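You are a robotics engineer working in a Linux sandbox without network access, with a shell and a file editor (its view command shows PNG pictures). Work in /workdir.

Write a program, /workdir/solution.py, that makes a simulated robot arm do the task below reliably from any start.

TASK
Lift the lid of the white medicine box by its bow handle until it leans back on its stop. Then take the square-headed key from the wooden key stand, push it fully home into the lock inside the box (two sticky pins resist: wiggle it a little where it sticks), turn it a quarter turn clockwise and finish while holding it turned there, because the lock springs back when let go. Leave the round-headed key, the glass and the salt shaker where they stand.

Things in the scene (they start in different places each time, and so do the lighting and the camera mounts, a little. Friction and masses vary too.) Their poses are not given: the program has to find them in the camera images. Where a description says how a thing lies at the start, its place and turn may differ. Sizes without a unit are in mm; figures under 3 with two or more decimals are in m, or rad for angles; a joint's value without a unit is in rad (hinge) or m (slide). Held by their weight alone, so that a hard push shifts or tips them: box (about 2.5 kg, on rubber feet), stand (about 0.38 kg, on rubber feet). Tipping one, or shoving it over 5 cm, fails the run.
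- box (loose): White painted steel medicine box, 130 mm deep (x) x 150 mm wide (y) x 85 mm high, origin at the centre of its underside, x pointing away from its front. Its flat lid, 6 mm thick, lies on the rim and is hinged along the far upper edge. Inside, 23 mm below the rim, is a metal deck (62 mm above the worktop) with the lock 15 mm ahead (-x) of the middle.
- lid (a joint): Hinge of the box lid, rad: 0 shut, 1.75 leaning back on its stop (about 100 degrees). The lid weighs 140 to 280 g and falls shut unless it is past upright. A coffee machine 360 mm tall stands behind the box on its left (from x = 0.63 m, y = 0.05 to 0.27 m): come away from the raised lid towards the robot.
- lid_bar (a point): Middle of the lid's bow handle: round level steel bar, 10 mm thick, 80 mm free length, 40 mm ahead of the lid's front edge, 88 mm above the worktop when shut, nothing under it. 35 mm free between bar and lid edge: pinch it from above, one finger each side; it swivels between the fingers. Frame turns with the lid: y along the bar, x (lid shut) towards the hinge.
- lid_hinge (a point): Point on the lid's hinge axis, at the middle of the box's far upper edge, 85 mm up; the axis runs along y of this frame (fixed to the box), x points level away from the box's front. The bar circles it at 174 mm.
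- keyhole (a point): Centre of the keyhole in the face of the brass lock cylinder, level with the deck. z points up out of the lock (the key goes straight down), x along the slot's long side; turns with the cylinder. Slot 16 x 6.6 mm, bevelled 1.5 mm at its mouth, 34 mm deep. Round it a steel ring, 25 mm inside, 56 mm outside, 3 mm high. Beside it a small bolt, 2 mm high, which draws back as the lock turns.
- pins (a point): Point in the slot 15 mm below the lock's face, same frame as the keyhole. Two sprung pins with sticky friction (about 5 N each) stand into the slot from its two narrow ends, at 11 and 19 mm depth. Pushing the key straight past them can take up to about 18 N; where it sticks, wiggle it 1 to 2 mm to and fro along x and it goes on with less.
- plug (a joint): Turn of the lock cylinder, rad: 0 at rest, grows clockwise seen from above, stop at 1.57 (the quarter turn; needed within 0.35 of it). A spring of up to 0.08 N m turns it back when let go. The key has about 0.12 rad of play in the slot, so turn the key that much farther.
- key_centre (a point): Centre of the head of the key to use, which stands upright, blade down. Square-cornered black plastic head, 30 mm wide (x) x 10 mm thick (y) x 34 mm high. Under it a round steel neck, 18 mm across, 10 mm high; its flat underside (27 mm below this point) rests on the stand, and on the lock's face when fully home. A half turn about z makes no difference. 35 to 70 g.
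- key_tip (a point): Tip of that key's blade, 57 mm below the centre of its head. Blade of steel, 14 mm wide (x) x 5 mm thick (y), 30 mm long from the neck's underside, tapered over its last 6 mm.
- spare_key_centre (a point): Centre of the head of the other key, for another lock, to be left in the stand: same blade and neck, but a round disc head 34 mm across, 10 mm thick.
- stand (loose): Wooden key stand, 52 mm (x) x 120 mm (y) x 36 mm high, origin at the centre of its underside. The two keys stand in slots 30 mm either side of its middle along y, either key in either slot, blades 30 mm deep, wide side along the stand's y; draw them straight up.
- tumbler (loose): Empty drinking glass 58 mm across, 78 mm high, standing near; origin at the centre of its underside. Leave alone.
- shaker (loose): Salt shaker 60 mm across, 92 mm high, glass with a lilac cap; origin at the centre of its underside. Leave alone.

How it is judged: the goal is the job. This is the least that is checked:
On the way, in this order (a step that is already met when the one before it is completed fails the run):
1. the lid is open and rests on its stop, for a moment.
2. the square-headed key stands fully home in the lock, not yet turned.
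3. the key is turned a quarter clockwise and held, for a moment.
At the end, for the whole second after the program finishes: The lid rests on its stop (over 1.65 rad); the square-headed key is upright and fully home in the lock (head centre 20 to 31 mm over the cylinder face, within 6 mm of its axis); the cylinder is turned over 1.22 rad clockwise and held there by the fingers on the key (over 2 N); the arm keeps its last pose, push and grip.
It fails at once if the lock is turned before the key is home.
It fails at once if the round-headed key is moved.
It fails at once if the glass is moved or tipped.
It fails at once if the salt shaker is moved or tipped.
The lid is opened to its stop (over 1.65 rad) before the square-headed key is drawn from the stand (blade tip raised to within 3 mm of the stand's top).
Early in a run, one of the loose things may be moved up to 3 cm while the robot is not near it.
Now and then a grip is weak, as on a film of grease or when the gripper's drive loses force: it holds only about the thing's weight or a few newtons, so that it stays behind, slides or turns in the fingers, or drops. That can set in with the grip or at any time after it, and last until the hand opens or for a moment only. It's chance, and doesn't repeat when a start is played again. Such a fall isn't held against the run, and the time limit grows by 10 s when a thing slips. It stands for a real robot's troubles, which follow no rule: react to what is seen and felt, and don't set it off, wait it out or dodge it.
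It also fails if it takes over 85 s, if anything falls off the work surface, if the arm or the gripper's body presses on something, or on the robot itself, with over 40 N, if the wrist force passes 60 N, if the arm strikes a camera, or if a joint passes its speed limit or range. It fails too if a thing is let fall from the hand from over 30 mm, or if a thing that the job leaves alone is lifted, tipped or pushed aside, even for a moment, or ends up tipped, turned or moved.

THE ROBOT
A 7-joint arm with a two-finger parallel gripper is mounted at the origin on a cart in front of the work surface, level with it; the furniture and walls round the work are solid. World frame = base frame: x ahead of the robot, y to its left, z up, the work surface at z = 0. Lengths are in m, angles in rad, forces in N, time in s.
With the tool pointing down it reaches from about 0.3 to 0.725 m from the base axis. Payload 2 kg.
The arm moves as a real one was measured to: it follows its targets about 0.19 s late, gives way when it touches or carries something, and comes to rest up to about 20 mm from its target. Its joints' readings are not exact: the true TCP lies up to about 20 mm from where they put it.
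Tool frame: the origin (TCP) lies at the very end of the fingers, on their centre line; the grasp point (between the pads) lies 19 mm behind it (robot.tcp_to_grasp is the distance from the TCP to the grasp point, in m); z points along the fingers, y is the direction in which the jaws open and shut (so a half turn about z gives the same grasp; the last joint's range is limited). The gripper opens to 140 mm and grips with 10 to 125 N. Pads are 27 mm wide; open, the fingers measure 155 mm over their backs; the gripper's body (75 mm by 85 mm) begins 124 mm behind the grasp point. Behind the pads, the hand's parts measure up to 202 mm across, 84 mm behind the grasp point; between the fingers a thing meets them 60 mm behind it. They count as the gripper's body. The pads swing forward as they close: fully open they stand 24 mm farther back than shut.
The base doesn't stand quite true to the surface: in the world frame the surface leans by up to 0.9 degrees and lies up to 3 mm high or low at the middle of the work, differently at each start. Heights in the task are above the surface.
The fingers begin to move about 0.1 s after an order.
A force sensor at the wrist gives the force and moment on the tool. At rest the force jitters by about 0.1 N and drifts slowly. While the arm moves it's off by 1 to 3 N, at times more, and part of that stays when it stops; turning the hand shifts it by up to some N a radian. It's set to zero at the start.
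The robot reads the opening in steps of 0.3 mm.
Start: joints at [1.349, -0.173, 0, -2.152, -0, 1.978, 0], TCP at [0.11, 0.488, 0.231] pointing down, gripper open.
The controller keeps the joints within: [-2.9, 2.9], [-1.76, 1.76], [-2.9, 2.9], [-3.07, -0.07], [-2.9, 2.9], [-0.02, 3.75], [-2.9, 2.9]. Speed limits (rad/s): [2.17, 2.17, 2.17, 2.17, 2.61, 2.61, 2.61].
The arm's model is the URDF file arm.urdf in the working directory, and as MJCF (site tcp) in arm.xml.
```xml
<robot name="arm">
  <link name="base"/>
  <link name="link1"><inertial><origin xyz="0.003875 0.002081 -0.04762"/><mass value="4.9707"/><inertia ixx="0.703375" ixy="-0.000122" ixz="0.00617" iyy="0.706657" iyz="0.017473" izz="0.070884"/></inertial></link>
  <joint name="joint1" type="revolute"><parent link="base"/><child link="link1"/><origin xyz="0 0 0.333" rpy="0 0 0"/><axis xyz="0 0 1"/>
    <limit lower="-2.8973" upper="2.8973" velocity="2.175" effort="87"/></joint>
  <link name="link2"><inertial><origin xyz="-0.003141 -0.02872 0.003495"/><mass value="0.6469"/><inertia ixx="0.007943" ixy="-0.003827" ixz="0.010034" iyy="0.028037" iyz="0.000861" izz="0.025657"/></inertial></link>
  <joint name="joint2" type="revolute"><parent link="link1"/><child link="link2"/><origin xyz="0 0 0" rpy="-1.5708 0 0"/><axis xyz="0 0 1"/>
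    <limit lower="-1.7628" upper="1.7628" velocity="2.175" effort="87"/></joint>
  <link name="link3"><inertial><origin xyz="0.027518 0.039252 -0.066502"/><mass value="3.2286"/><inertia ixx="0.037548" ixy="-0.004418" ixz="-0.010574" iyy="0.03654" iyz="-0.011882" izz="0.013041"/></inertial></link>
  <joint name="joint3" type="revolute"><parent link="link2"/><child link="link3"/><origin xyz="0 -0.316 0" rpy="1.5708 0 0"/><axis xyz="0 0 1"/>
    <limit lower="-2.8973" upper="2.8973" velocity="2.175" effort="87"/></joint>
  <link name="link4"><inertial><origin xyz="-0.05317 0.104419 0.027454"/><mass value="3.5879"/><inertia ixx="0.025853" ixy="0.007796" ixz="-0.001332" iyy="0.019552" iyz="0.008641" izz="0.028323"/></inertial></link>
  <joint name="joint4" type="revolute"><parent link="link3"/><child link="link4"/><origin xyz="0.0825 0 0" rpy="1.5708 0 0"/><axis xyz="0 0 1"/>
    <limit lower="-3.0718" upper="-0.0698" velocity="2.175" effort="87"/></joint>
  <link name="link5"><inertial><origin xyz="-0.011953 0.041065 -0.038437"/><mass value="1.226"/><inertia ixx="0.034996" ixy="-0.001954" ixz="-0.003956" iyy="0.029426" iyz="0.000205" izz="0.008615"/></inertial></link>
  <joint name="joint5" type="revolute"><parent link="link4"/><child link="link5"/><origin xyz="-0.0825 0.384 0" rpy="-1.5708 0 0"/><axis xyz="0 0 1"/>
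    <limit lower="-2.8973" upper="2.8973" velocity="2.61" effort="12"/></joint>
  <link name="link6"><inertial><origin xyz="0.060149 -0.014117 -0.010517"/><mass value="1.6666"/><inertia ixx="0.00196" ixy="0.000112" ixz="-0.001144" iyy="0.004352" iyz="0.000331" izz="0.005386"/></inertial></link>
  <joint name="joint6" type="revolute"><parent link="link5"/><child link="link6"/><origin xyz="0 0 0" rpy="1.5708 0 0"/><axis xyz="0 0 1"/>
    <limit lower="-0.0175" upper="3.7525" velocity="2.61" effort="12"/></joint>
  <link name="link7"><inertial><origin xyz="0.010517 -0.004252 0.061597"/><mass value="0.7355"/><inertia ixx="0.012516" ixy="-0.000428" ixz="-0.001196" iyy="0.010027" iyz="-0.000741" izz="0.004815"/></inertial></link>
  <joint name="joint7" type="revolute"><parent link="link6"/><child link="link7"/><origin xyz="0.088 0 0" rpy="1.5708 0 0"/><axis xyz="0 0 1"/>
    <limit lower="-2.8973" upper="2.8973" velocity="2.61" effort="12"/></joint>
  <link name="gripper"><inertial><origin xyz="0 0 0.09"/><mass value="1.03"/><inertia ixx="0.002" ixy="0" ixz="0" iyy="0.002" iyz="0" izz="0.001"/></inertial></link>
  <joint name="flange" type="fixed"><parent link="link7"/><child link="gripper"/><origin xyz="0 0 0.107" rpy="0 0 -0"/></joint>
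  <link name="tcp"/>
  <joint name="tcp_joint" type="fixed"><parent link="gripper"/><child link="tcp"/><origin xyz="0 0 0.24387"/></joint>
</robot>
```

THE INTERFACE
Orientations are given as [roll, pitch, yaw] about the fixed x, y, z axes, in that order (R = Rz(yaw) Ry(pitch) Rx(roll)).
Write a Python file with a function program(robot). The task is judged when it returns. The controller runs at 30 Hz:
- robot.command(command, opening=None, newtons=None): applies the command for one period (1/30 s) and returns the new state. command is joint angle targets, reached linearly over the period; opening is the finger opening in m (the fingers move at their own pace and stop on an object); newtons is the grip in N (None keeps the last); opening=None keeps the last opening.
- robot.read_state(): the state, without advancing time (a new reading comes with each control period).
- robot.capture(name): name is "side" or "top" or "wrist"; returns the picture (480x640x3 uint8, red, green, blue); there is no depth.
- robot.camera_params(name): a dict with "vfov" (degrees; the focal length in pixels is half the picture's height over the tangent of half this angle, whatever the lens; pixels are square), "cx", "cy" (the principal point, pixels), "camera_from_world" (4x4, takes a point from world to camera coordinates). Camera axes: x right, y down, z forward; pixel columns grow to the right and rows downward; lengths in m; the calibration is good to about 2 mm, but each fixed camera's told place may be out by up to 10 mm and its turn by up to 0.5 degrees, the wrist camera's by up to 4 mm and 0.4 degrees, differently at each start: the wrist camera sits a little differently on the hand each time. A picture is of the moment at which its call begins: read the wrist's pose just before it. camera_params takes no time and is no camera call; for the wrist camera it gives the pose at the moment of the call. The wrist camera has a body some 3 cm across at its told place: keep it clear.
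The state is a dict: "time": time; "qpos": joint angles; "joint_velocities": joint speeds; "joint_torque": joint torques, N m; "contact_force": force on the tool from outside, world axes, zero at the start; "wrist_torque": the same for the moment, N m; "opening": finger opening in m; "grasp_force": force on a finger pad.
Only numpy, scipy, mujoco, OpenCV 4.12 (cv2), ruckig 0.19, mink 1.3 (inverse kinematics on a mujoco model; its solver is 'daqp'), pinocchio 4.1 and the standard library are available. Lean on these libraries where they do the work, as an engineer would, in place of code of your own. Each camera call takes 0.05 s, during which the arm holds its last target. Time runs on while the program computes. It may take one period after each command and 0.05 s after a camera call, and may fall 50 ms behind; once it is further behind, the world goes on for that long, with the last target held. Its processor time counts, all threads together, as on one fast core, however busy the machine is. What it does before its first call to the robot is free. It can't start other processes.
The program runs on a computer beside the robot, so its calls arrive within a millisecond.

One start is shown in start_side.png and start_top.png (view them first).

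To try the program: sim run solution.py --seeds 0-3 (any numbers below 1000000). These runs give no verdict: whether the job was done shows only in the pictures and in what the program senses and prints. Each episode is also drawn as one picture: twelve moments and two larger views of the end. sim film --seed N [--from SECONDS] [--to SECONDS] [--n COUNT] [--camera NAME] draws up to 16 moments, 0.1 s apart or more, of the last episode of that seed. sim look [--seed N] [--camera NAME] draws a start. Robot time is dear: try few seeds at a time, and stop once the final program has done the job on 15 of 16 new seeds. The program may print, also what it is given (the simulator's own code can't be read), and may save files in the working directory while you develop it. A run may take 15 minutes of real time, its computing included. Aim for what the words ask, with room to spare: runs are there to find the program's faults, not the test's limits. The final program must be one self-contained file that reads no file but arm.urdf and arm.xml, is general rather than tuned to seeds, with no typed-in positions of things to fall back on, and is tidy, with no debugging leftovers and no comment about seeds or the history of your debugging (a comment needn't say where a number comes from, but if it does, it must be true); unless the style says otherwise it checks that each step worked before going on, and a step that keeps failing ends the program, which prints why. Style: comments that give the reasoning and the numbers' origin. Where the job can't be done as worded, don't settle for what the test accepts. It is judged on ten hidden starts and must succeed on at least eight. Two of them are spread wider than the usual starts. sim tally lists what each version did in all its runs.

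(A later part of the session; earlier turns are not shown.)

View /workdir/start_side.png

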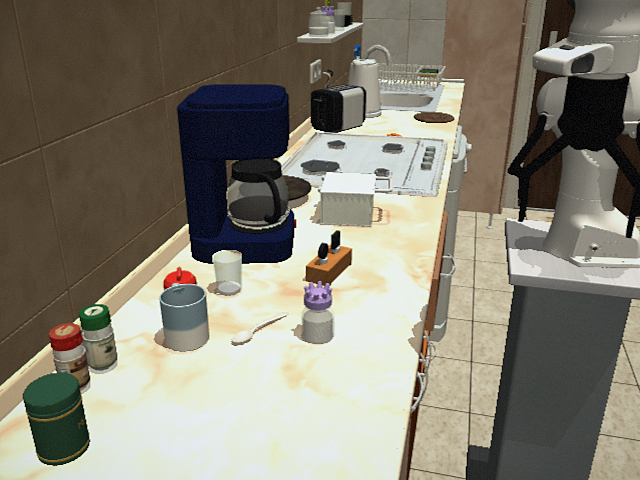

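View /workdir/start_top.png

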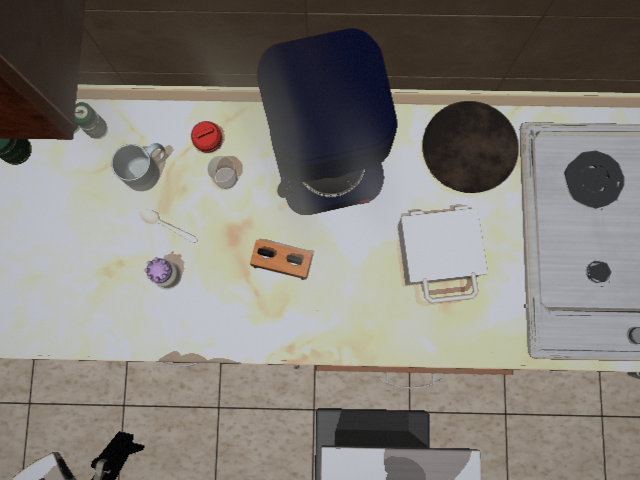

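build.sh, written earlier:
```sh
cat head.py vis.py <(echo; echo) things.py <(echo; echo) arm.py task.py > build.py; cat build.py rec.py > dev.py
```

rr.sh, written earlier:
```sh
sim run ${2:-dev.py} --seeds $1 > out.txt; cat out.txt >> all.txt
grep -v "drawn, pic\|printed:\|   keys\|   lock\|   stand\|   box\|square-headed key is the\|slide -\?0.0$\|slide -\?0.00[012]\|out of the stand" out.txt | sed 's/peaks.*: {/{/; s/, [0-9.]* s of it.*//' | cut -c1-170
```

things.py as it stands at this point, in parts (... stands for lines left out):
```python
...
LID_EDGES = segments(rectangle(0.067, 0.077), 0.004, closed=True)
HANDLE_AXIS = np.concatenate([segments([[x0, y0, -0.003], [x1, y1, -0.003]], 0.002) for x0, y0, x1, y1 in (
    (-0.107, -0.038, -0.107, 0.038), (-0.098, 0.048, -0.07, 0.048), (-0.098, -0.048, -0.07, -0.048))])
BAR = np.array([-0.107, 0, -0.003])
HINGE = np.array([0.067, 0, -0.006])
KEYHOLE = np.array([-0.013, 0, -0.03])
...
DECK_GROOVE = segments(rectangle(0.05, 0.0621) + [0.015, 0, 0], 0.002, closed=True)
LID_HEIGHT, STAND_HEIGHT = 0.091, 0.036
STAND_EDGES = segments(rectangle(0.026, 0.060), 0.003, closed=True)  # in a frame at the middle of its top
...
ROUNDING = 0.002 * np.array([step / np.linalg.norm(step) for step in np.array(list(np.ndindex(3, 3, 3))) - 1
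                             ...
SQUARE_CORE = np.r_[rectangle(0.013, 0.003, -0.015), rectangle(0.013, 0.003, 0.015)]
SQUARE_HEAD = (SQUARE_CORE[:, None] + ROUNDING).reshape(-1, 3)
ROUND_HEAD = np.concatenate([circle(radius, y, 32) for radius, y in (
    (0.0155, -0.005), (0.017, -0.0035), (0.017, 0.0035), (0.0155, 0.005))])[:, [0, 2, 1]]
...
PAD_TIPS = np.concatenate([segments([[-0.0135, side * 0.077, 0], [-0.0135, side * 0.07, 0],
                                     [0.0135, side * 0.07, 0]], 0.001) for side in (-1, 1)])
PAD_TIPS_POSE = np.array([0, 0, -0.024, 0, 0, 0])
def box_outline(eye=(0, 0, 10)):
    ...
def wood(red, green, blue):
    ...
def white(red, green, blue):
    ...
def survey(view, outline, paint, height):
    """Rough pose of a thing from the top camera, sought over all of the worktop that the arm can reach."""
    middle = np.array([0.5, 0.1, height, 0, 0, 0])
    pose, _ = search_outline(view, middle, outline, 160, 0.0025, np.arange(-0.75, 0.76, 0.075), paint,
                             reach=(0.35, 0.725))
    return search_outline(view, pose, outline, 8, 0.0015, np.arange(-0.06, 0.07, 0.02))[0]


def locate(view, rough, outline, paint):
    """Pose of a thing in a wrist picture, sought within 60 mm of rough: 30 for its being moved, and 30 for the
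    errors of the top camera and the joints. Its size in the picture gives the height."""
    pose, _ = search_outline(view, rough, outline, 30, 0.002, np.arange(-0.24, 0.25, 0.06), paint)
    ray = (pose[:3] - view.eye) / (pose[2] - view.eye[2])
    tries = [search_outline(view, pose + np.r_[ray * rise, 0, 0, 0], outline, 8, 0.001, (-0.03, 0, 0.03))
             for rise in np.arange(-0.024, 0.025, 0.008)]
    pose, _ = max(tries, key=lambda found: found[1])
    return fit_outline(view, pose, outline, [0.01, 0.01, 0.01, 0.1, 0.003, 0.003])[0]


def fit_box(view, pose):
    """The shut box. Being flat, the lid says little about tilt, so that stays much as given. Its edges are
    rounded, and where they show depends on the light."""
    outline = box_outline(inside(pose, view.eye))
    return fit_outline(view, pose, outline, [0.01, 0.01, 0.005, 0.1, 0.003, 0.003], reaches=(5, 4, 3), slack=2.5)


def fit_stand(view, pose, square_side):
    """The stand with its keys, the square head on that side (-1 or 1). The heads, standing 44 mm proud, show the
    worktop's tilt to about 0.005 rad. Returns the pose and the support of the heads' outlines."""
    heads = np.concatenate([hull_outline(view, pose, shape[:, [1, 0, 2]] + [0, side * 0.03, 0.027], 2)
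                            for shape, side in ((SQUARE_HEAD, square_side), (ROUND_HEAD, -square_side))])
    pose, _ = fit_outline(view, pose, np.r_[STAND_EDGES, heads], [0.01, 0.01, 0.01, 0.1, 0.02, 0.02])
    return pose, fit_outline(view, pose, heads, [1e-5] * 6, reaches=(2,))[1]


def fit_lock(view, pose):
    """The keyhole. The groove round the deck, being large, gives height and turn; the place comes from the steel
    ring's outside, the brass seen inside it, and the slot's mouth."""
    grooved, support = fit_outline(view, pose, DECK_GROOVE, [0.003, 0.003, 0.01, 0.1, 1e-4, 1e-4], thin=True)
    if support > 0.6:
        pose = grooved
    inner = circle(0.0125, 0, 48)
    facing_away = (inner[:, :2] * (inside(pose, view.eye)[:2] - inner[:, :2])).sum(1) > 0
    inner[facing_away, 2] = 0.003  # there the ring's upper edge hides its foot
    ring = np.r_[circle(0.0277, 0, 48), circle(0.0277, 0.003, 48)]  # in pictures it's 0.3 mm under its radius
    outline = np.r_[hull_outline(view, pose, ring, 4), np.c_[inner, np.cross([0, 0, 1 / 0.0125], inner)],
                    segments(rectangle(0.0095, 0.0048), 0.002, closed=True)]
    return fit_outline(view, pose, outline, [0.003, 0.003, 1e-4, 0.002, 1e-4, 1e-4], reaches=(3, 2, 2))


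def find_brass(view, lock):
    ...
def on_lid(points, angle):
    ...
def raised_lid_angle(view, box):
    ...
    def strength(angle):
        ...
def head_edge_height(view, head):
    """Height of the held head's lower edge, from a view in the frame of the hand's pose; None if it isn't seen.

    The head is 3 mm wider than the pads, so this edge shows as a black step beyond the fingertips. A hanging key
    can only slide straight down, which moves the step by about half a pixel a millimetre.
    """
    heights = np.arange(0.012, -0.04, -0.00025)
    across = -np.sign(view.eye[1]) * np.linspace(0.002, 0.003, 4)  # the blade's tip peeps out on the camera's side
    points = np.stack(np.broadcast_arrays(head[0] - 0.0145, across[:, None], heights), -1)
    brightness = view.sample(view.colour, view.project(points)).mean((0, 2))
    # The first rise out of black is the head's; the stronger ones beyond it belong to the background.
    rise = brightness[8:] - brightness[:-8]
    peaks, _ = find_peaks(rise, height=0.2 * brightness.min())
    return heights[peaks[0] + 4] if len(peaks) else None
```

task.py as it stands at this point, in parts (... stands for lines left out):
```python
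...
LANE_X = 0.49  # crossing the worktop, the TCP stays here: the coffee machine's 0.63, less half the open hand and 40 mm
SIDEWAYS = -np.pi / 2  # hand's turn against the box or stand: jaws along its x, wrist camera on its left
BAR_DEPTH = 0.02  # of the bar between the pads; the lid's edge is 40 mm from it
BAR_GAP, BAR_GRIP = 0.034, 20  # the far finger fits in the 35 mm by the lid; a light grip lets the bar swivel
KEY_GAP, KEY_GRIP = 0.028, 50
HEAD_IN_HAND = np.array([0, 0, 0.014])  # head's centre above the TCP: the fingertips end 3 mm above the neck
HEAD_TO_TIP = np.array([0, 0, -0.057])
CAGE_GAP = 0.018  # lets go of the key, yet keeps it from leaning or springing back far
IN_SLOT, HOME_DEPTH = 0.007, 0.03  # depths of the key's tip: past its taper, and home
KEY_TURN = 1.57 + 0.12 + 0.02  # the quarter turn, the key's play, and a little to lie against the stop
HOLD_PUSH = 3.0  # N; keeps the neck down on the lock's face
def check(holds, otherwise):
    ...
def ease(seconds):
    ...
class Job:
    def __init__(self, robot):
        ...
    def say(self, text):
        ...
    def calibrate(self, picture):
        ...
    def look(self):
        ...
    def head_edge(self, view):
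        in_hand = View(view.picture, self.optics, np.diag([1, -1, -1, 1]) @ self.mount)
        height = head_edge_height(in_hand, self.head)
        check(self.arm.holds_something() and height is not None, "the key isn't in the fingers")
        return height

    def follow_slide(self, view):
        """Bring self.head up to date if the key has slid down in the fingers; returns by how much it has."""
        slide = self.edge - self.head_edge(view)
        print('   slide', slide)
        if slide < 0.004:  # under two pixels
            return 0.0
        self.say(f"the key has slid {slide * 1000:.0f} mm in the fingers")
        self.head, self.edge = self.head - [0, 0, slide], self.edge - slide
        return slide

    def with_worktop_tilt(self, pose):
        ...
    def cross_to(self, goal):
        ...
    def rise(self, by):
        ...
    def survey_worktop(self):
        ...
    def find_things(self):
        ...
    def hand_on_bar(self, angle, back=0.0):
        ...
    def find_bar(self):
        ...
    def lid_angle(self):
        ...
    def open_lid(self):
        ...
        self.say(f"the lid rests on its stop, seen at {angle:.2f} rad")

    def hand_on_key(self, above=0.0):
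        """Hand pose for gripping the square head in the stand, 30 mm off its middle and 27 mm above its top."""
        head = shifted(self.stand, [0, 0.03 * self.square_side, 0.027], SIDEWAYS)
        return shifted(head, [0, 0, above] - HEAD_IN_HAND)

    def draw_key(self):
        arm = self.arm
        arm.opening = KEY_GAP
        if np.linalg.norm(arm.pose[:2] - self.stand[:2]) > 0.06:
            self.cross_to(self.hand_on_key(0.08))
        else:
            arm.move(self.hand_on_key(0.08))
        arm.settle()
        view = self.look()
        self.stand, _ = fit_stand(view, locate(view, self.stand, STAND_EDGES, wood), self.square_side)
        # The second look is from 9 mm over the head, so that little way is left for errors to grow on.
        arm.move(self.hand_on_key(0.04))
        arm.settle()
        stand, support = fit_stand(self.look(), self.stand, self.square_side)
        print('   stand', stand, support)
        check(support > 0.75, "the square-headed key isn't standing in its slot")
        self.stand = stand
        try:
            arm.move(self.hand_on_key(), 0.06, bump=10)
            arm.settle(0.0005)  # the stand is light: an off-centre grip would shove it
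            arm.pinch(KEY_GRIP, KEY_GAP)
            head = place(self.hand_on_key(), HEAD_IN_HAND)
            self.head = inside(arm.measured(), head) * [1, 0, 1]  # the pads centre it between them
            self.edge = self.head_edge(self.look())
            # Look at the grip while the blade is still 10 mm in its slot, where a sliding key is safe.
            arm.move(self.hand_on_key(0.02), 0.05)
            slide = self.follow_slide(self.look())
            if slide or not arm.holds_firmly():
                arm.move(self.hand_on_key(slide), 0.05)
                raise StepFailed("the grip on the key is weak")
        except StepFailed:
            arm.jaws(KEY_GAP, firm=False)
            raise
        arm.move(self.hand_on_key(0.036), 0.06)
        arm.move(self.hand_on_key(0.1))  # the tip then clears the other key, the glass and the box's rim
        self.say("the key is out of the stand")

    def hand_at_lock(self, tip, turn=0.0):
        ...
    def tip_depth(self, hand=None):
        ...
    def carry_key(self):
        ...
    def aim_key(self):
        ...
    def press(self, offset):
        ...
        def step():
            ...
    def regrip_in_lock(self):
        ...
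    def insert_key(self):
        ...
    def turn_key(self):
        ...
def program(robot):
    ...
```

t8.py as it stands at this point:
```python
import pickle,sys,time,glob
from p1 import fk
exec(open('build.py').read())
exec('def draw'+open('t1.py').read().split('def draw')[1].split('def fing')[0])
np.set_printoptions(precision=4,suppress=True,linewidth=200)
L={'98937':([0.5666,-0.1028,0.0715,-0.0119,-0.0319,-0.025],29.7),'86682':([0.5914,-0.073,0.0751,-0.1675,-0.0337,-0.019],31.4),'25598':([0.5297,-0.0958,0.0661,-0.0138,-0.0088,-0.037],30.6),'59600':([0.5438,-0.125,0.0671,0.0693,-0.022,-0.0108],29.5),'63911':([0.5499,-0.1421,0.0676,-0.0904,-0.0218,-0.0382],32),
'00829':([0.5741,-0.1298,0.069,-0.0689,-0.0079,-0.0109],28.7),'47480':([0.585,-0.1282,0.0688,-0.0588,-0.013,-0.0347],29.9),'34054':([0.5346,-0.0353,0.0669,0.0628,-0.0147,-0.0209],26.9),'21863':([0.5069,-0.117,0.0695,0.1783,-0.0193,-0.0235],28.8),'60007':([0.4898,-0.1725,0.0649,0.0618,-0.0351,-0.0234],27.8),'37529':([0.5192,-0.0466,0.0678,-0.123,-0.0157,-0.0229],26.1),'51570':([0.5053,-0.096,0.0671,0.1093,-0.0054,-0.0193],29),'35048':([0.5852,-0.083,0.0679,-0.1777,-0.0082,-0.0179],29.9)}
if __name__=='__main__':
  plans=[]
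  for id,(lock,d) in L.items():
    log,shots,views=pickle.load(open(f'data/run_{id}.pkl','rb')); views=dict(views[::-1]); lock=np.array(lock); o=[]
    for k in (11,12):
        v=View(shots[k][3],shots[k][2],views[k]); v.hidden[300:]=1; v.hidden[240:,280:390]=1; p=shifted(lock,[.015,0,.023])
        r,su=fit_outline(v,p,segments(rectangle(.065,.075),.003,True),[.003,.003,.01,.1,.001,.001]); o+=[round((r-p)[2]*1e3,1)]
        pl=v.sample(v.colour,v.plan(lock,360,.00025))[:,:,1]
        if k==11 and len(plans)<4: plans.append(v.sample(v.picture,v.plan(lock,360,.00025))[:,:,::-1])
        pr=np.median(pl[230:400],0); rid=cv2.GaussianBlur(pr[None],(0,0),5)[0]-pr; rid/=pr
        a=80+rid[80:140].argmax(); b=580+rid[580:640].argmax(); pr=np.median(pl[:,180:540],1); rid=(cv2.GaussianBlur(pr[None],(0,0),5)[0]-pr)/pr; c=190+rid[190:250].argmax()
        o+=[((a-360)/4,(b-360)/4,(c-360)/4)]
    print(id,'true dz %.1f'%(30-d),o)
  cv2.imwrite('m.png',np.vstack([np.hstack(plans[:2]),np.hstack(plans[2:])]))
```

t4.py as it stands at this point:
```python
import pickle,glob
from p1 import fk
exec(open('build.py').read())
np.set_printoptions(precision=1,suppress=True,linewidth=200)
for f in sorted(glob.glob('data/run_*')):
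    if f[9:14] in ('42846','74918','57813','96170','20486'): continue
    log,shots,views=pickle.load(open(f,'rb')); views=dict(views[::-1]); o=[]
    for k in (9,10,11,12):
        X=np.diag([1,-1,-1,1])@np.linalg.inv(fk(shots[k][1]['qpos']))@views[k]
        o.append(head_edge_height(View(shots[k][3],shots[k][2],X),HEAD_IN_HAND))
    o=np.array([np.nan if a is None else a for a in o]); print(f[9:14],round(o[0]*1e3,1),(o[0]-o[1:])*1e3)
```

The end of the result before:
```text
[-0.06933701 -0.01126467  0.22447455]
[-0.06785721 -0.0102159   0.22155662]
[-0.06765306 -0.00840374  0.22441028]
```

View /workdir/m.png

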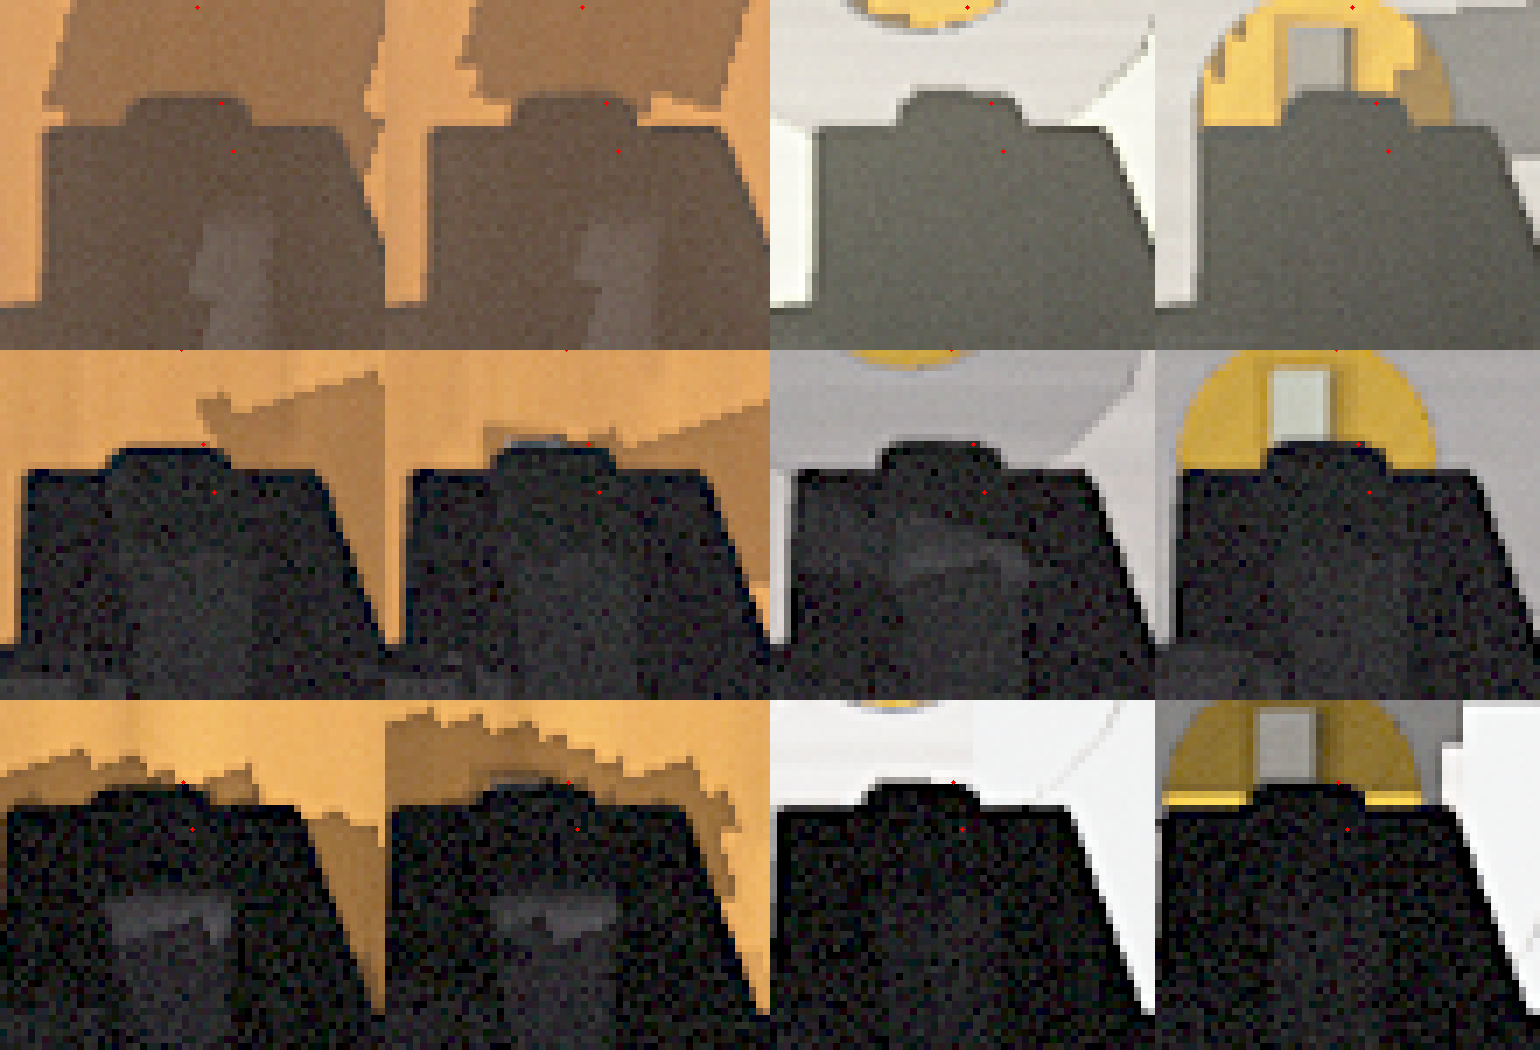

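```bash
cd /workdir; python - <<'E'
s=open('things.py').read()
s=s.replace("np.linspace(0.002, 0.003, 4)","np.linspace(0.001, 0.0025, 6)").replace("view.project(points)).mean((0, 2))","view.project(points))[..., 0].mean(0)  # red sets off wood and brass").replace("find_peaks(rise, height=0.2 * brightness.min())","find_peaks(rise, height=6, prominence=2)").replace("if len(peaks) else None","if len(peaks) else np.nan").replace("hand's pose; None if it isn't seen","hand's pose; NaN if it isn't seen")
open('things.py','w').write(s)
s=open('task.py').read()
s=s.replace('''        in_hand = View(view.picture, self.optics, np.diag([1, -1, -1, 1]) @ self.mount)
        height = head_edge_height(in_hand, self.head)
        check(self.arm.holds_something() and height is not None, "the key isn't in the fingers")
        return height
''','''        return head_edge_height(View(view.picture, self.optics, np.diag([1, -1, -1, 1]) @ self.mount), self.head)
''')
s=s.replace('''        slide = self.edge - self.head_edge(view)
''','''        check(self.arm.holds_something(), "the key isn't in the fingers")
        slide = self.edge - self.head_edge(view)
''').replace("if slide < 0.004:  # under two pixels","if not slide > 0.006:  # unseen, or under three pixels; so small a slide shows in the depth at the lock")
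open('task.py','w').write(s)
E
bash build.sh; python t4.py; bash rr.sh 207-214
```

```text
00829 -5.0 [0. 0. 0.]
06822 -6.5 [0.8 0.8 0.8]
11328 -4.3 [0.  2.3 2.3]
21863 -5.0 [ 0.   0.  -0.3]
25598 -2.5 [0. 0. 0.]
34054 -4.5 [0. 0. 0.]
35048 -4.3 [-0.3  0.   0. ]
37529 -3.3 [2. 2. 2.]
47480 -2.5 [0. 0. 0.]
48410 -2.5 [0. 7. 7.]
49734 -4.5 [0. 0. 0.]
51570 -4.3 [-2.5  0.   0. ]
59600 -4.0 [0.  0.3 0. ]
60007 -5.3 [0. 0. 0.]
63911 -2.5 [0. 0. 0.]
65318 -4.3 [2.3 2.3 2.3]
86682 -3.5 [0. 0. 0.]
98255 -4.0 [-0.3 -0.3 -0.3]
98276 -2.0 [2.3 2.3 2.3]
98937 -5.5 [0. 0. 0.]
seed 207: ran (36.0 s
  {'wrist_N': 21.7, 'joint_speed': 0.63}
    id 68410
     13.6 s  the lid rests on its stop, seen at 1.77 rad
       press 0.030143149756745407 [ 0.0359 19.3333  0.002 ] 50.169432163238525
     31.7 s  the key is home, 30.1 mm deep
     34.7 s  holding the key turned by 1.70 rad against 0.07 N m
seed 208: ran (41.22 s
  {'wrist_N': 25.02, 'joint_speed': 0.63}
    id 01688
     13.7 s  the lid rests on its stop, seen at 1.77 rad
       press 0.026173130686274384 [ 0.032  20.9333  0.002 ] 56.29786670207977
     31.0 s  gripping the key anew
       press 0.030105091881400103 [ 0.036 22.     0.002] 50.398258566856384
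     36.9 s  the key is home, 30.1 mm deep
     39.9 s  holding the key turned by 1.71 rad against 0.07 N m
seed 209: ran (58.58 s
  {'wrist_N': 34.97, 'joint_speed': 0.61}
    id 58473
     13.9 s  the lid rests on its stop, seen at 1.77 rad
       press -0.014743194275095017 [-0.004 12.4    0.002] 52.12182819843292
     30.6 s  the key missed the slot
       press -0.014874641446683 [-0.004 13.2    0.002] 52.08189765919087
     37.0 s  the key missed the slot
       press -0.014877684369948534 [-0.004 13.2    0.002] 51.956979632377625
     43.4 s  the key missed the slot
       press -0.014921541511314937 [-0.004 12.4    0.002] 52.04390108585358
     49.9 s  the key missed the slot
       press -0.014762257902777336 [-0.004 15.2    0.002] 52.04335303716898
     56.7 s  the key missed the slot
     57.2 s  insert_key: the key doesn't enter the slot
     57.2 s  giving up at insert_key
seed 210: ran (33.57 s
  {'wrist_N': 22.05, 'joint_speed': 0.63}
    id 92801
     13.5 s  the lid rests on its stop, seen at 1.76 rad
       press 0.02976742897168224 [ 0.0354 19.7333  0.002 ] 49.961750507354736
     29.3 s  the key is home, 29.8 mm deep
     32.3 s  holding the key turned by 1.71 rad against 0.05 N m
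seed 211: ran (36.13 s
  {'wrist_N': 21.92, 'joint_speed': 0.63}
    id 11895
     13.6 s  the lid rests on its stop, seen at 1.76 rad
       press 0.030216055976907064 [ 0.0359 20.      0.002 ] 49.95051920413971
     31.8 s  the key is home, 30.2 mm deep
     34.8 s  holding the key turned by 1.70 rad against 0.07 N m
seed 212: ran (34.83 s
  {'wrist_N': 21.69, 'joint_speed': 0.62}
    id 90799
     13.6 s  the lid rests on its stop, seen at 1.76 rad
       press 0.02988928227589908 [ 0.0356 19.3333  0.002 ] 49.888392090797424
     30.5 s  the key is home, 29.9 mm deep
     33.5 s  holding the key turned by 1.71 rad against 0.05 N m
seed 213: ran (35.17 s
  {'wrist_N': 22.97, 'joint_speed': 0.63}
    id 50251
     13.9 s  the lid rests on its stop, seen at 1.76 rad
       press 0.029964500655335218 [ 0.0358 21.3333  0.002 ] 49.972434639930725
     30.9 s  the key is home, 30.0 mm deep
     33.9 s  holding the key turned by 1.71 rad against 0.08 N m
seed 214: ran (34.54 s
  {'wrist_N': 23.44, 'joint_speed': 0.62}
    id 03214
     14.1 s  the lid rests on its stop, seen at 1.76 rad
       press 0.029817326420170612 [ 0.0356 20.8     0.002 ] 49.85194802284241
     30.2 s  the key is home, 29.8 mm deep
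     33.2 s  holding the key turned by 1.71 rad against 0.05 N m
8 run
```

```bash
cd /workdir; grep -A22 "seed 209: " out.txt | grep "lock\|slide"; python - <<'E'
import pickle,cv2,numpy as np
log,shots,views=pickle.load(open(f'data/run_58473.pkl','rb'))
print([(round(l[2]['time'],2),round(l[2]['grasp_force']),l[2]['opening']) for a,l in zip(log,log[1:]) if abs(a[2]['grasp_force']-l[2]['grasp_force'])>2][:30])
print([round(s[1]['time'],1) for s in shots])
cv2.imwrite('m.png',np.hstack([cv2.resize(np.uint8(255*(shots[k][3][180:350,290:390,::-1]/255)**.6),None,fx=4,fy=4,interpolation=cv2.INTER_NEAREST) for k in (9,10,11,12,13)]))
E
sim film --seed 209 --from 20 --to 31 --n 12 --camera side
```

View /workdir/m.png

```text
       slide 0.0
       slide 0.0020000000000000018
       lock [ 0.5571 -0.0348  0.0705 -0.2123  0.0085 -0.0623] 0.8016528925619835
       slide 0.0020000000000000018
       lock [ 0.5563 -0.0341  0.071  -0.2097  0.0085 -0.0623] 0.8636363636363636
       slide 0.0020000000000000018
       lock [ 0.5571 -0.0348  0.0705 -0.2121  0.0085 -0.0623] 0.8181818181818182
       slide 0.0020000000000000018
       lock [ 0.5564 -0.0341  0.071  -0.2095  0.0085 -0.0623] 0.8787878787878788
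[(7.55, 2, 0.011592000000000002), (7.58, 22, 0.008694), (11.62, 0, 0.014490000000000001), (19.77, 51, 0.007084)]
[0.0, 0.4, 2.4, 2.4, 4.9, 6.4, 13.9, 17.7, 18.6, 19.9, 20.6, 25.6, 27.4, 32.0, 33.8, 38.4, 40.1, 44.9, 46.7, 51.5, 53.2]
picture: /workdir/pics/part_0_209.png
```

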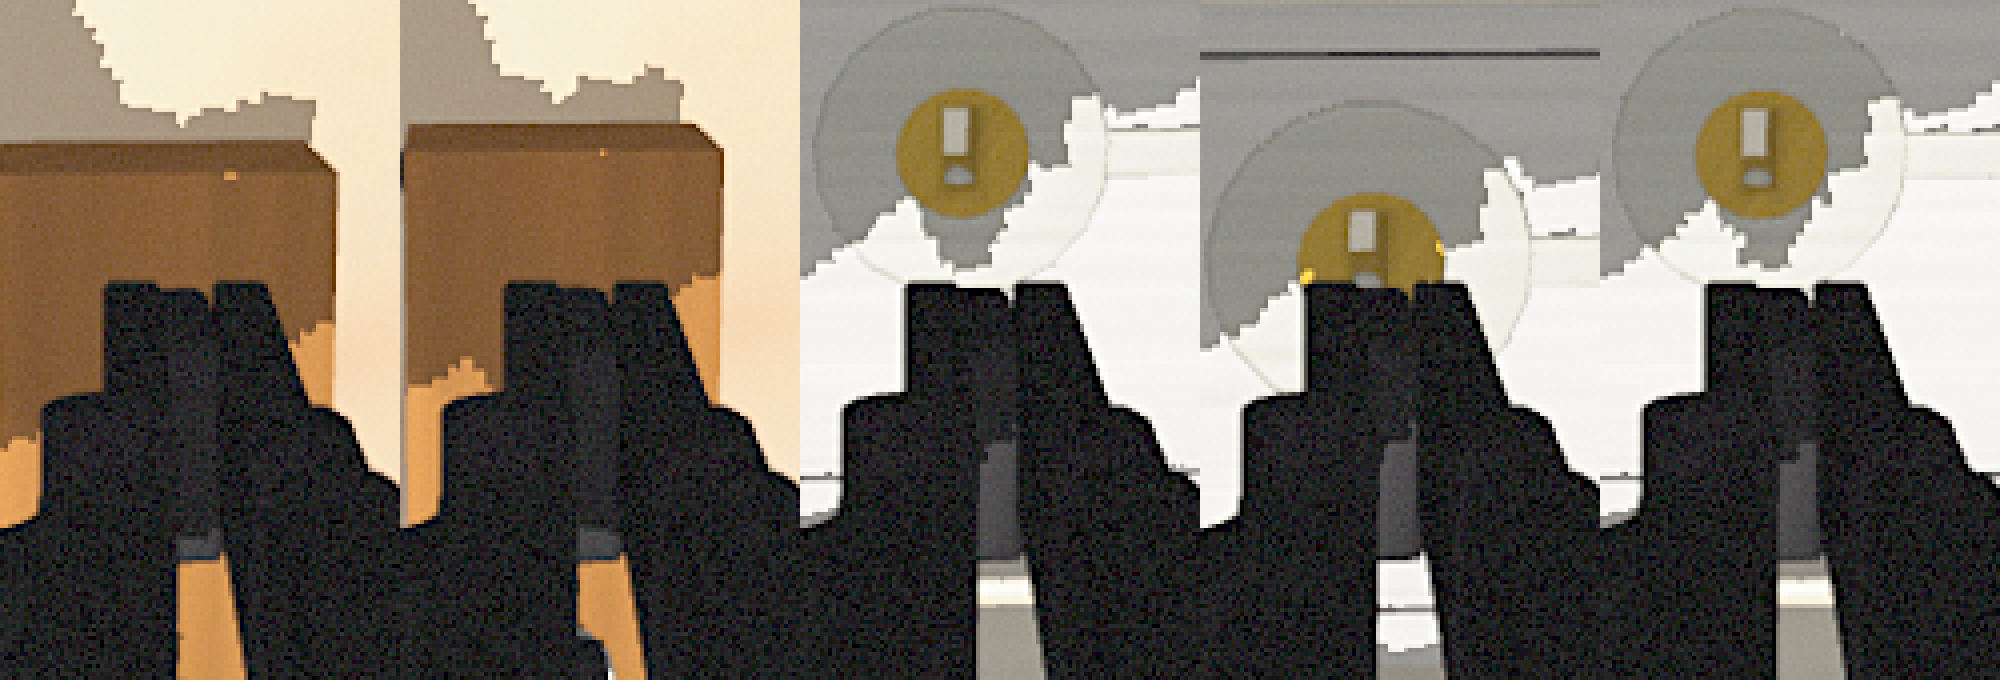

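```bash
cd /workdir; grep -A10 "seed 209: " out.txt | grep "keys\|stand\|box"
cat > t11.py <<'E'
exec(open('t8.py').read().split("if __name__")[0])
def view(shots,views,k):
    v=View(shots[k][3],shots[k][2],views[k]); op=shots[k][1]['opening']; tool=fk(shots[k][1]['qpos'])
    c=np.array([[-0.0165,s*op/2,-0.024*(op/0.14)**2] for s in (-1,1)]); (l,r),(rr,_)=np.int32(sorted(v.project(c@tool[:3,:3].T+tool[:3,3]).tolist())); v.hidden[r:]=1
    if op>.02: v.hidden[r:r+140,l+4:rr-8]=0
    return v
def stand3(id,show=False):
    log,shots,views=pickle.load(open(f'data/run_{id}.pkl','rb')); views=dict(views[::-1]); ims=[]
    top=View(shots[0][3],shots[0][2],views[0]); st=survey(top,STAND_EDGES,wood,.036)
    v=view(shots,views,3); st=locate(v,st,STAND_EDGES,wood); f={s:fit_stand(v,st,s) for s in (-1,1)}; side=max(f,key=lambda s:f[s][1]); out=[f[side]]; vs=[v]
    v=view(shots,views,7); lo=locate(v,out[0][0],STAND_EDGES,wood); out.append(fit_stand(v,lo,side)); vs.append(v)
    v=view(shots,views,8); out.append(fit_stand(v,out[1][0],side)); vs.append(v)
    if show:
        print(lo)
        for v,(p,_) in zip(vs,out):
            o=np.concatenate([STAND_EDGES]+[hull_outline(v,p,sh[:,[1,0,2]]+[0,s*.03,.027],2) for sh,s in ((SQUARE_HEAD,side),(ROUND_HEAD,-side))]); ims.append(draw(v,p,o,v.project(p[:3]),110,3))
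        cv2.imwrite('m.png',np.hstack(ims))
    return side,out
if __name__=='__main__':
    for o in stand3('58473',True)[1]: print(o)
E
python t11.py
```

View /workdir/m.png

```text
       keys {-1: (array([ 0.5139,  0.3124,  0.0468,  0.1395, -0.01  , -0.0216]), np.float64(0.5538461538461539)), 1: (array([ 0.514 ,  0.3122,  0.0466,  0.1478,  0.0049, -0.0183]), np.float64(0.9923076923076923))} 1.0
       box [ 0.5696 -0.0391  0.0989 -0.2156 -0.0045 -0.0161] 0.988
       box [ 0.568  -0.0371  0.1006 -0.2156 -0.0049 -0.0126] 0.9880952380952381
       stand [ 0.5109  0.3203  0.0605  0.1518  0.0432 -0.0456] 0.841726618705036
[ 0.511   0.3174  0.055   0.148   0.0051 -0.0183]
(array([ 0.514 ,  0.3122,  0.0466,  0.1478,  0.0049, -0.0183]), np.float64(0.9923076923076923))
(array([ 0.5126,  0.3175,  0.0545,  0.1479,  0.0085, -0.0371]), np.float64(0.7984496124031008))
(array([ 0.5109,  0.3203,  0.0605,  0.1518,  0.0432, -0.0456]), np.float64(0.841726618705036))
```

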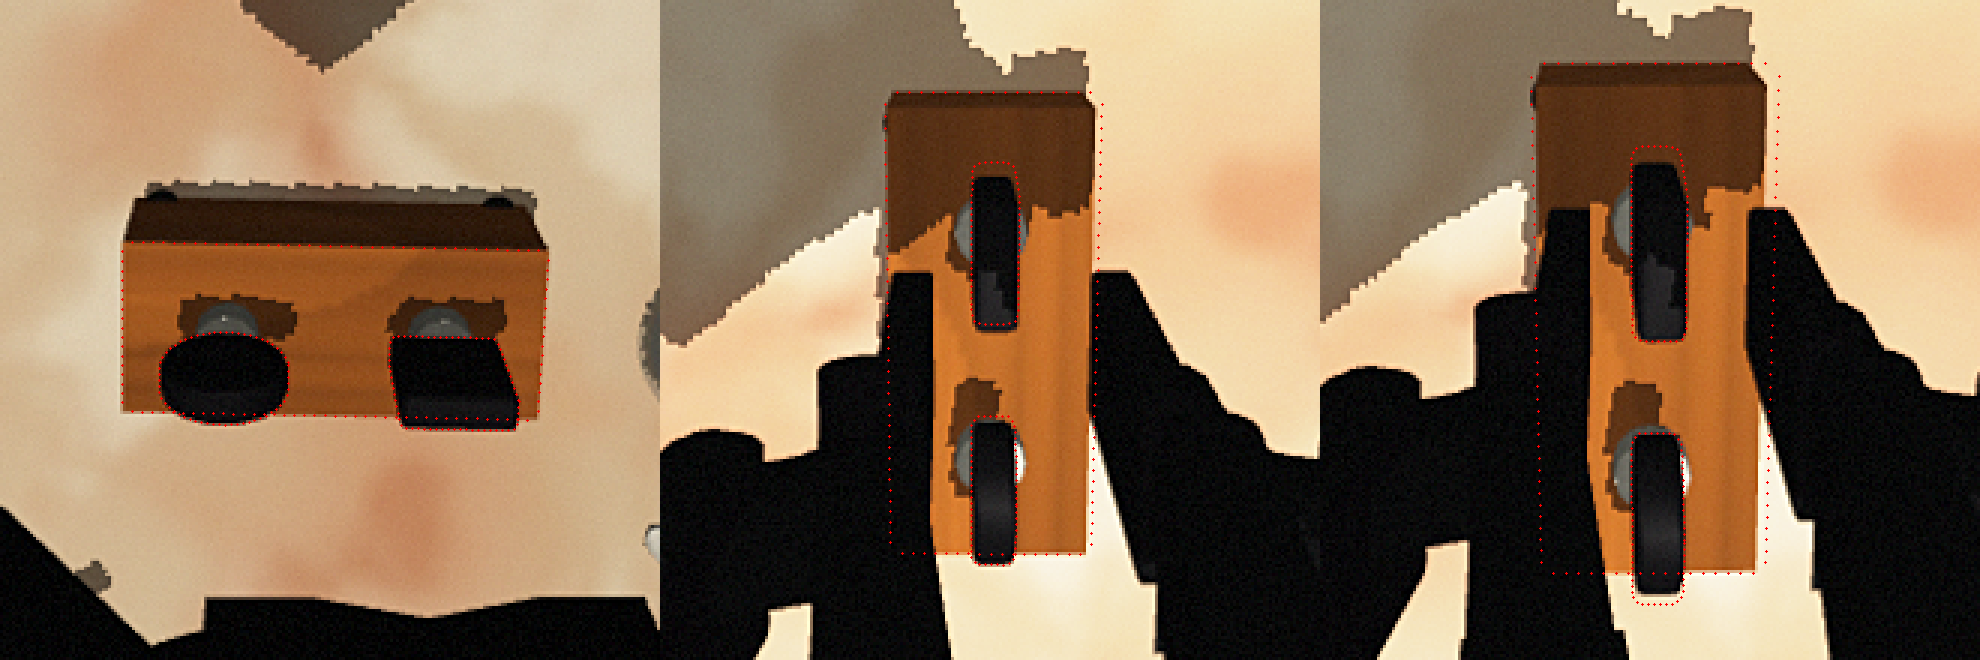

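```bash
cd /workdir; python - <<'E'
s=open('things.py').read()
a=s.index('def locate'); b=s.index('def fit_box')
s=s[:a]+'''def locate(view, rough, outline, paint, height_known=False):
    """Pose of a thing in a wrist picture, sought within 60 mm of rough: 30 for its being moved, and 30 for the
    errors of the top camera and the joints. Unless it's known, its size in the picture gives the height."""
    pose, _ = search_outline(view, rough, outline, 30, 0.002, np.arange(-0.24, 0.25, 0.06), paint)
    ray = (pose[:3] - view.eye) / (pose[2] - view.eye[2])
    tries = [search_outline(view, pose + np.r_[ray * rise, 0, 0, 0], outline, 8, 0.001, (-0.03, 0, 0.03))
             for rise in ([0] if height_known else np.arange(-0.024, 0.025, 0.008))]
    return max(tries, key=lambda found: found[1])[0]


'''+s[b:]
a=s.index('def fit_stand'); b=s.index('def fit_lock')
s=s[:a]+'''def fit_stand(view, pose, square_side):
    """The stand with its keys, the square head on that side (-1 or 1). The heads, standing 44 mm proud, also show
    the worktop's tilt. Returns the pose and the support of the heads' outlines.

    In shade, the foot of a side face makes a stronger edge than its top, only a few pixels off. So the feet of
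    the faces in sight are part of the outline, and the best fit from several starts is taken.
    """
    heads = np.concatenate([hull_outline(view, pose, shape[:, [1, 0, 2]] + [0, side * 0.03, 0.027], 2)
                            for shape, side in ((SQUARE_HEAD, square_side), (ROUND_HEAD, -square_side))])
    outward = np.cross(STAND_EDGES[:, 3:], [0, 0, 1])
    in_sight = ((inside(pose, view.eye) - STAND_EDGES[:, :3]) * outward).sum(1) > 0.01
    outline = np.r_[STAND_EDGES, STAND_EDGES[in_sight] - [0, 0, STAND_HEIGHT, 0, 0, 0], heads]
    fits = [fit_outline(view, shifted(pose, offset), outline, [0.01, 0.01, 0.003, 0.1, 0.02, 0.02], reaches=(4, 2, 2))
            for offset in ([0, 0, 0], [0, 0.004, 0], [0, -0.004, 0], [0.004, 0, 0], [-0.004, 0, 0])]
    pose, _ = max(fits, key=lambda fit: fit[1])
    return pose, fit_outline(view, pose, heads, [1e-5] * 6, reaches=(2,))[1]


'''+s[b:]
s=s.replace("[0.01, 0.01, 0.005, 0.1, 0.003, 0.003], reaches=(5, 4, 3)","[0.01, 0.01, 0.005, 0.1, 0.003, 0.003], reaches=(5, 4, 3, 3)")
open('things.py','w').write(s)
s=open('task.py').read()
s=s.replace("        self.stand, _ = fit_stand(view, locate(view, self.stand, STAND_EDGES, wood), self.square_side)\n","        self.measure_stand(view, locate(view, self.stand, STAND_EDGES, wood, height_known=True))\n")
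a=s.index("        stand, support = fit_stand(self.look()"); b=s.index("        try:\n            arm.move(self.hand_on_key()")
s=s[:a]+"        self.measure_stand(self.look(), self.stand)\n"+s[b:]
s=s.replace("    def draw_key(self):",'''    def measure_stand(self, view, rough):
        stand, support = fit_stand(view, rough, self.square_side)
        print('   stand', stand, support)
        check(support > 0.8, "the keys aren't seen standing in their slots")
        check(abs(stand[2] - self.stand[2]) < 0.006, "the stand's height disagrees with the last look")
        self.stand = stand

    def draw_key(self):''')
open('task.py','w').write(s)
E
bash build.sh
cat > t12.py <<'E'
exec(open('t11.py').read().split("def stand3")[0])
from multiprocessing import Pool
def one(f):
    log,shots,views=pickle.load(open(f,'rb')); views=dict(views[::-1]); rng=np.random.default_rng(1); res=[]
    top=View(shots[0][3],shots[0][2],views[0]); s0=survey(top,STAND_EDGES,wood,.036); b0=survey(top,box_outline(),white,.091); V={k:view(shots,views,k) for k in (3,4,5,7,8)}
    for r in range(3):
        n=lambda:np.r_[rng.uniform(-.02,.02,2),0,rng.uniform(-.1,.1),0,0]*(r>0); t=time.process_time()
        st=locate(V[3],s0+n(),STAND_EDGES,wood); ff={s:fit_stand(V[3],st,s) for s in (-1,1)}; side=max(ff,key=lambda s:ff[s][1]); a=ff[side]; t=time.process_time()-t
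        b=fit_stand(V[7],locate(V[7],a[0]+n(),STAND_EDGES,wood,True),side); c=fit_stand(V[8],b[0],side)
        bx=b0+n(); bx[2]+=a[0][2]-.036; bx[4:]=place([0,0,0,np.arctan2(bx[1],bx[0])-np.arctan2(a[0][1],a[0][0]),0,0],[*a[0][4:],0])[:2]
        b1=fit_box(V[4],locate(V[4],bx,box_outline(),white)); b2=fit_box(V[5],b1[0])
        res.append(np.r_[a[1],ff[-side][1],b[1],c[1],b1[1],b2[1],(c[0]-a[0])*1e3,c[0]*1e3,b2[0]*1e3,t])
    R=np.array(res); return f[9:14],R
if __name__=='__main__':
    np.set_printoptions(precision=2,suppress=True,linewidth=220)
    fs=[f for f in sorted(glob.glob('data/run_*')) if f[9:14] not in ('42846','74918','57813')]
    for id,R in Pool(4).map(one,fs): print(id,R[:,:6].min(0),'wrong %.2f'%R[:,1].max(),R[0,6:12].round(0),'spread',np.ptp(R[:,12:15],axis=0).max().round(1),np.ptp(R[:,16:18],axis=0).max().round(0),np.ptp(R[:,18:21],axis=0).max().round(1),'t%.2f'%R[0,-1])
E
OMP_NUM_THREADS=1 OPENBLAS_NUM_THREADS=1 python t12.py
```

```text
00829 [1.   0.46 1.   1.   0.95 0.97] wrong 0.52 [-2.  1. -1.  2.  3.  3.] spread 0.0 0.0 0.0 t0.24
01688 [1.   0.55 0.97 0.99 0.99 0.99] wrong 0.59 [-1. -0. -2.  4. -2. -7.] spread 0.0 0.0 0.1 t0.23
03214 [0.99 0.53 1.   1.   0.99 0.99] wrong 0.66 [-1. -1. -2.  3. -9.  4.] spread 0.0 0.0 0.4 t0.23
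06822 [0.98 0.52 0.96 0.98 0.96 0.99] wrong 0.52 [-1.  0. -2.  1. -7. -0.] spread 0.0 0.0 0.0 t0.25
11328 [0.94 0.46 0.99 0.96 0.99 0.99] wrong 0.50 [-2.  0. -2.  4. -4. -1.] spread 0.0 0.0 0.0 t0.23
11895 [1.   0.45 1.   1.   0.97 0.99] wrong 0.55 [-1. -1. -2.  3. -9.  1.] spread 0.0 0.0 0.0 t0.25
20486 [1.   0.55 0.99 0.99 0.99 0.99] wrong 0.56 [-1.  0. -2.  4. -5. -3.] spread 0.0 0.0 0.0 t0.25
21863 [1.   0.51 0.99 1.   0.99 0.99] wrong 0.53 [-1.  2. -1.  1.  1. -6.] spread 0.0 0.0 0.0 t0.24
25598 [1.   0.5  0.98 0.99 0.93 0.95] wrong 0.52 [-1.  0. -2.  3. -1.  3.] spread 0.2 1.0 0.0 t0.22
34054 [0.66 0.47 0.92 0.9  0.84 0.8 ] wrong 0.66 [-1. -1. -3.  3. -8.  4.] spread 0.1 1.0 2.1 t0.24
35048 [0.99 0.47 0.99 0.97 0.96 0.99] wrong 0.53 [-2.  1. -2. -0. -4.  1.] spread 0.0 0.0 0.0 t0.22
37529 [1.   0.48 1.   1.   0.98 0.99] wrong 0.49 [-1.  0. -2.  1. -1. -3.] spread 0.1 0.0 0.0 t0.24
47480 [1.   0.52 0.99 0.97 0.98 1.  ] wrong 0.53 [-1.  0. -2.  2. -1. -5.] spread 0.0 0.0 0.1 t0.23
48410 [0.98 0.53 1.   0.99 0.99 0.98] wrong 0.54 [-2.  1. -2.  1.  1.  1.] spread 0.0 0.0 0.1 t0.25
49734 [0.98 0.52 1.   1.   0.99 0.98] wrong 0.58 [-0. -0. -1.  2. -5. -2.] spread 0.0 0.0 0.0 t0.23
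50251 [1.   0.48 0.96 0.99 0.99 0.99] wrong 0.49 [-0. -1. -1.  3. -5. -1.] spread 0.0 0.0 0.0 t0.25
51570 [1.   0.5  1.   0.99 0.99 0.99] wrong 0.55 [-1.  1. -2.  3.  3. -6.] spread 0.0 0.0 0.1 t0.25
58473 [0.99 0.53 1.   1.   0.99 0.99] wrong 0.59 [-2.  1. -2.  2. -0. -3.] spread 0.0 0.0 0.0 t0.23
59600 [1.   0.56 0.96 1.   0.99 0.99] wrong 0.57 [-1. -0. -2.  1. -6.  8.] spread 0.0 0.0 0.0 t0.24
60007 [1.   0.55 1.   1.   0.99 0.98] wrong 0.57 [-1.  0. -3.  1. -8. -0.] spread 0.0 0.0 0.1 t0.24
63911 [1.   0.55 0.99 1.   0.99 0.99] wrong 0.56 [-0. -1. -2.  3. -8. -2.] spread 0.0 0.0 0.0 t0.25
65318 [0.99 0.54 1.   1.   0.98 0.99] wrong 0.66 [-1. -0. -3.  2. -7.  6.] spread 0.0 0.0 0.0 t0.24
68410 [1.   0.53 1.   1.   0.98 0.98] wrong 0.56 [-1. -0. -2.  2. -3.  3.] spread 0.0 0.0 0.0 t0.25
86682 [1.   0.56 0.95 0.99 0.97 0.99] wrong 0.59 [ -1.  -1.  -2.   4. -17.  -1.] spread 0.0 0.0 0.1 t0.25
90799 [0.99 0.59 0.98 0.99 0.98 0.99] wrong 0.63 [-3.  0. -2.  2. -8.  9.] spread 0.0 0.0 0.0 t0.24
92801 [0.99 0.53 1.   1.   0.98 0.99] wrong 0.54 [-1.  1. -2.  0.  3. -5.] spread 0.0 0.0 0.0 t0.24
96170 [1.   0.53 0.99 0.99 0.99 0.99] wrong 0.54 [-1. -1. -1.  2. -8. -2.] spread 0.0 0.0 0.0 t0.24
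98255 [1.   0.48 0.98 1.   0.96 0.97] wrong 0.66 [ -1.  -1.  -2.   3. -12.  -2.] spread 0.0 0.0 0.1 t0.24
98276 [1.   0.52 1.   1.   0.99 0.99] wrong 0.53 [-1. -1. -2.  5. -5.  0.] spread 0.0 0.0 0.0 t0.25
98937 [0.93 0.51 0.99 1.   0.99 0.99] wrong 0.54 [-3.  1. -2.  1. -4.  4.] spread 0.0 0.0 0.0 t0.25
```

```bash
cd /workdir; cat > t13.py <<'E'
exec(open('t11.py').read().split("def stand3")[0])
log,shots,views=pickle.load(open('data/run_34054.pkl','rb')); views=dict(views[::-1]); rng=np.random.default_rng(1)
top=View(shots[0][3],shots[0][2],views[0]); s0=survey(top,STAND_EDGES,wood,.036); v=view(shots,views,3); worst=(9,)
for r in range(8):
    st=locate(v,s0+np.r_[rng.uniform(-.02,.02,2),0,rng.uniform(-.1,.1),0,0],STAND_EDGES,wood); f=fit_stand(v,st,-1); print(st,f)
    if f[1]<worst[0]: worst=(f[1],st)
cv2.imwrite('m.png',draw(v,worst[1],STAND_EDGES,v.project(worst[1][:3]),110,4))
E
python t13.py
```

View /workdir/m.png

```text
[ 0.5541  0.272   0.044  -0.2912  0.      0.    ] (array([ 0.5557,  0.2712,  0.0481, -0.2802,  0.0131, -0.0021]), np.float64(0.671875))
[ 0.5534  0.2728  0.044  -0.3253  0.      0.    ] (array([ 0.5516,  0.2726,  0.0478, -0.3055,  0.0053, -0.0133]), np.float64(0.5859375))
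[ 0.5531  0.2721  0.044  -0.2701  0.      0.    ] (array([ 0.5545,  0.2715,  0.0489, -0.2794,  0.0151,  0.0153]), np.float64(0.6484375))
[ 0.5499  0.2731  0.052  -0.2724  0.      0.    ] (array([ 0.5549,  0.2713,  0.0494, -0.2842,  0.0051, -0.0029]), np.float64(0.6641221374045801))
[ 0.5628  0.2684  0.052  -0.3194  0.      0.    ] (array([ 0.5644,  0.2685,  0.049 , -0.2977,  0.0054, -0.0294]), np.float64(1.0))
[ 0.5535  0.2721  0.044  -0.2994  0.      0.    ] (array([ 0.5549,  0.2713,  0.0491, -0.2864,  0.0121,  0.0029]), np.float64(0.6640625))
[ 0.5532  0.2724  0.044  -0.2899  0.      0.    ] (array([ 0.5547,  0.2714,  0.0491, -0.2866,  0.014 ,  0.0071]), np.float64(0.65625))
[ 0.5627  0.2689  0.052  -0.3039  0.      0.    ] (array([ 0.5644,  0.2685,  0.0489, -0.2976,  0.0056, -0.0293]), np.float64(1.0))
```

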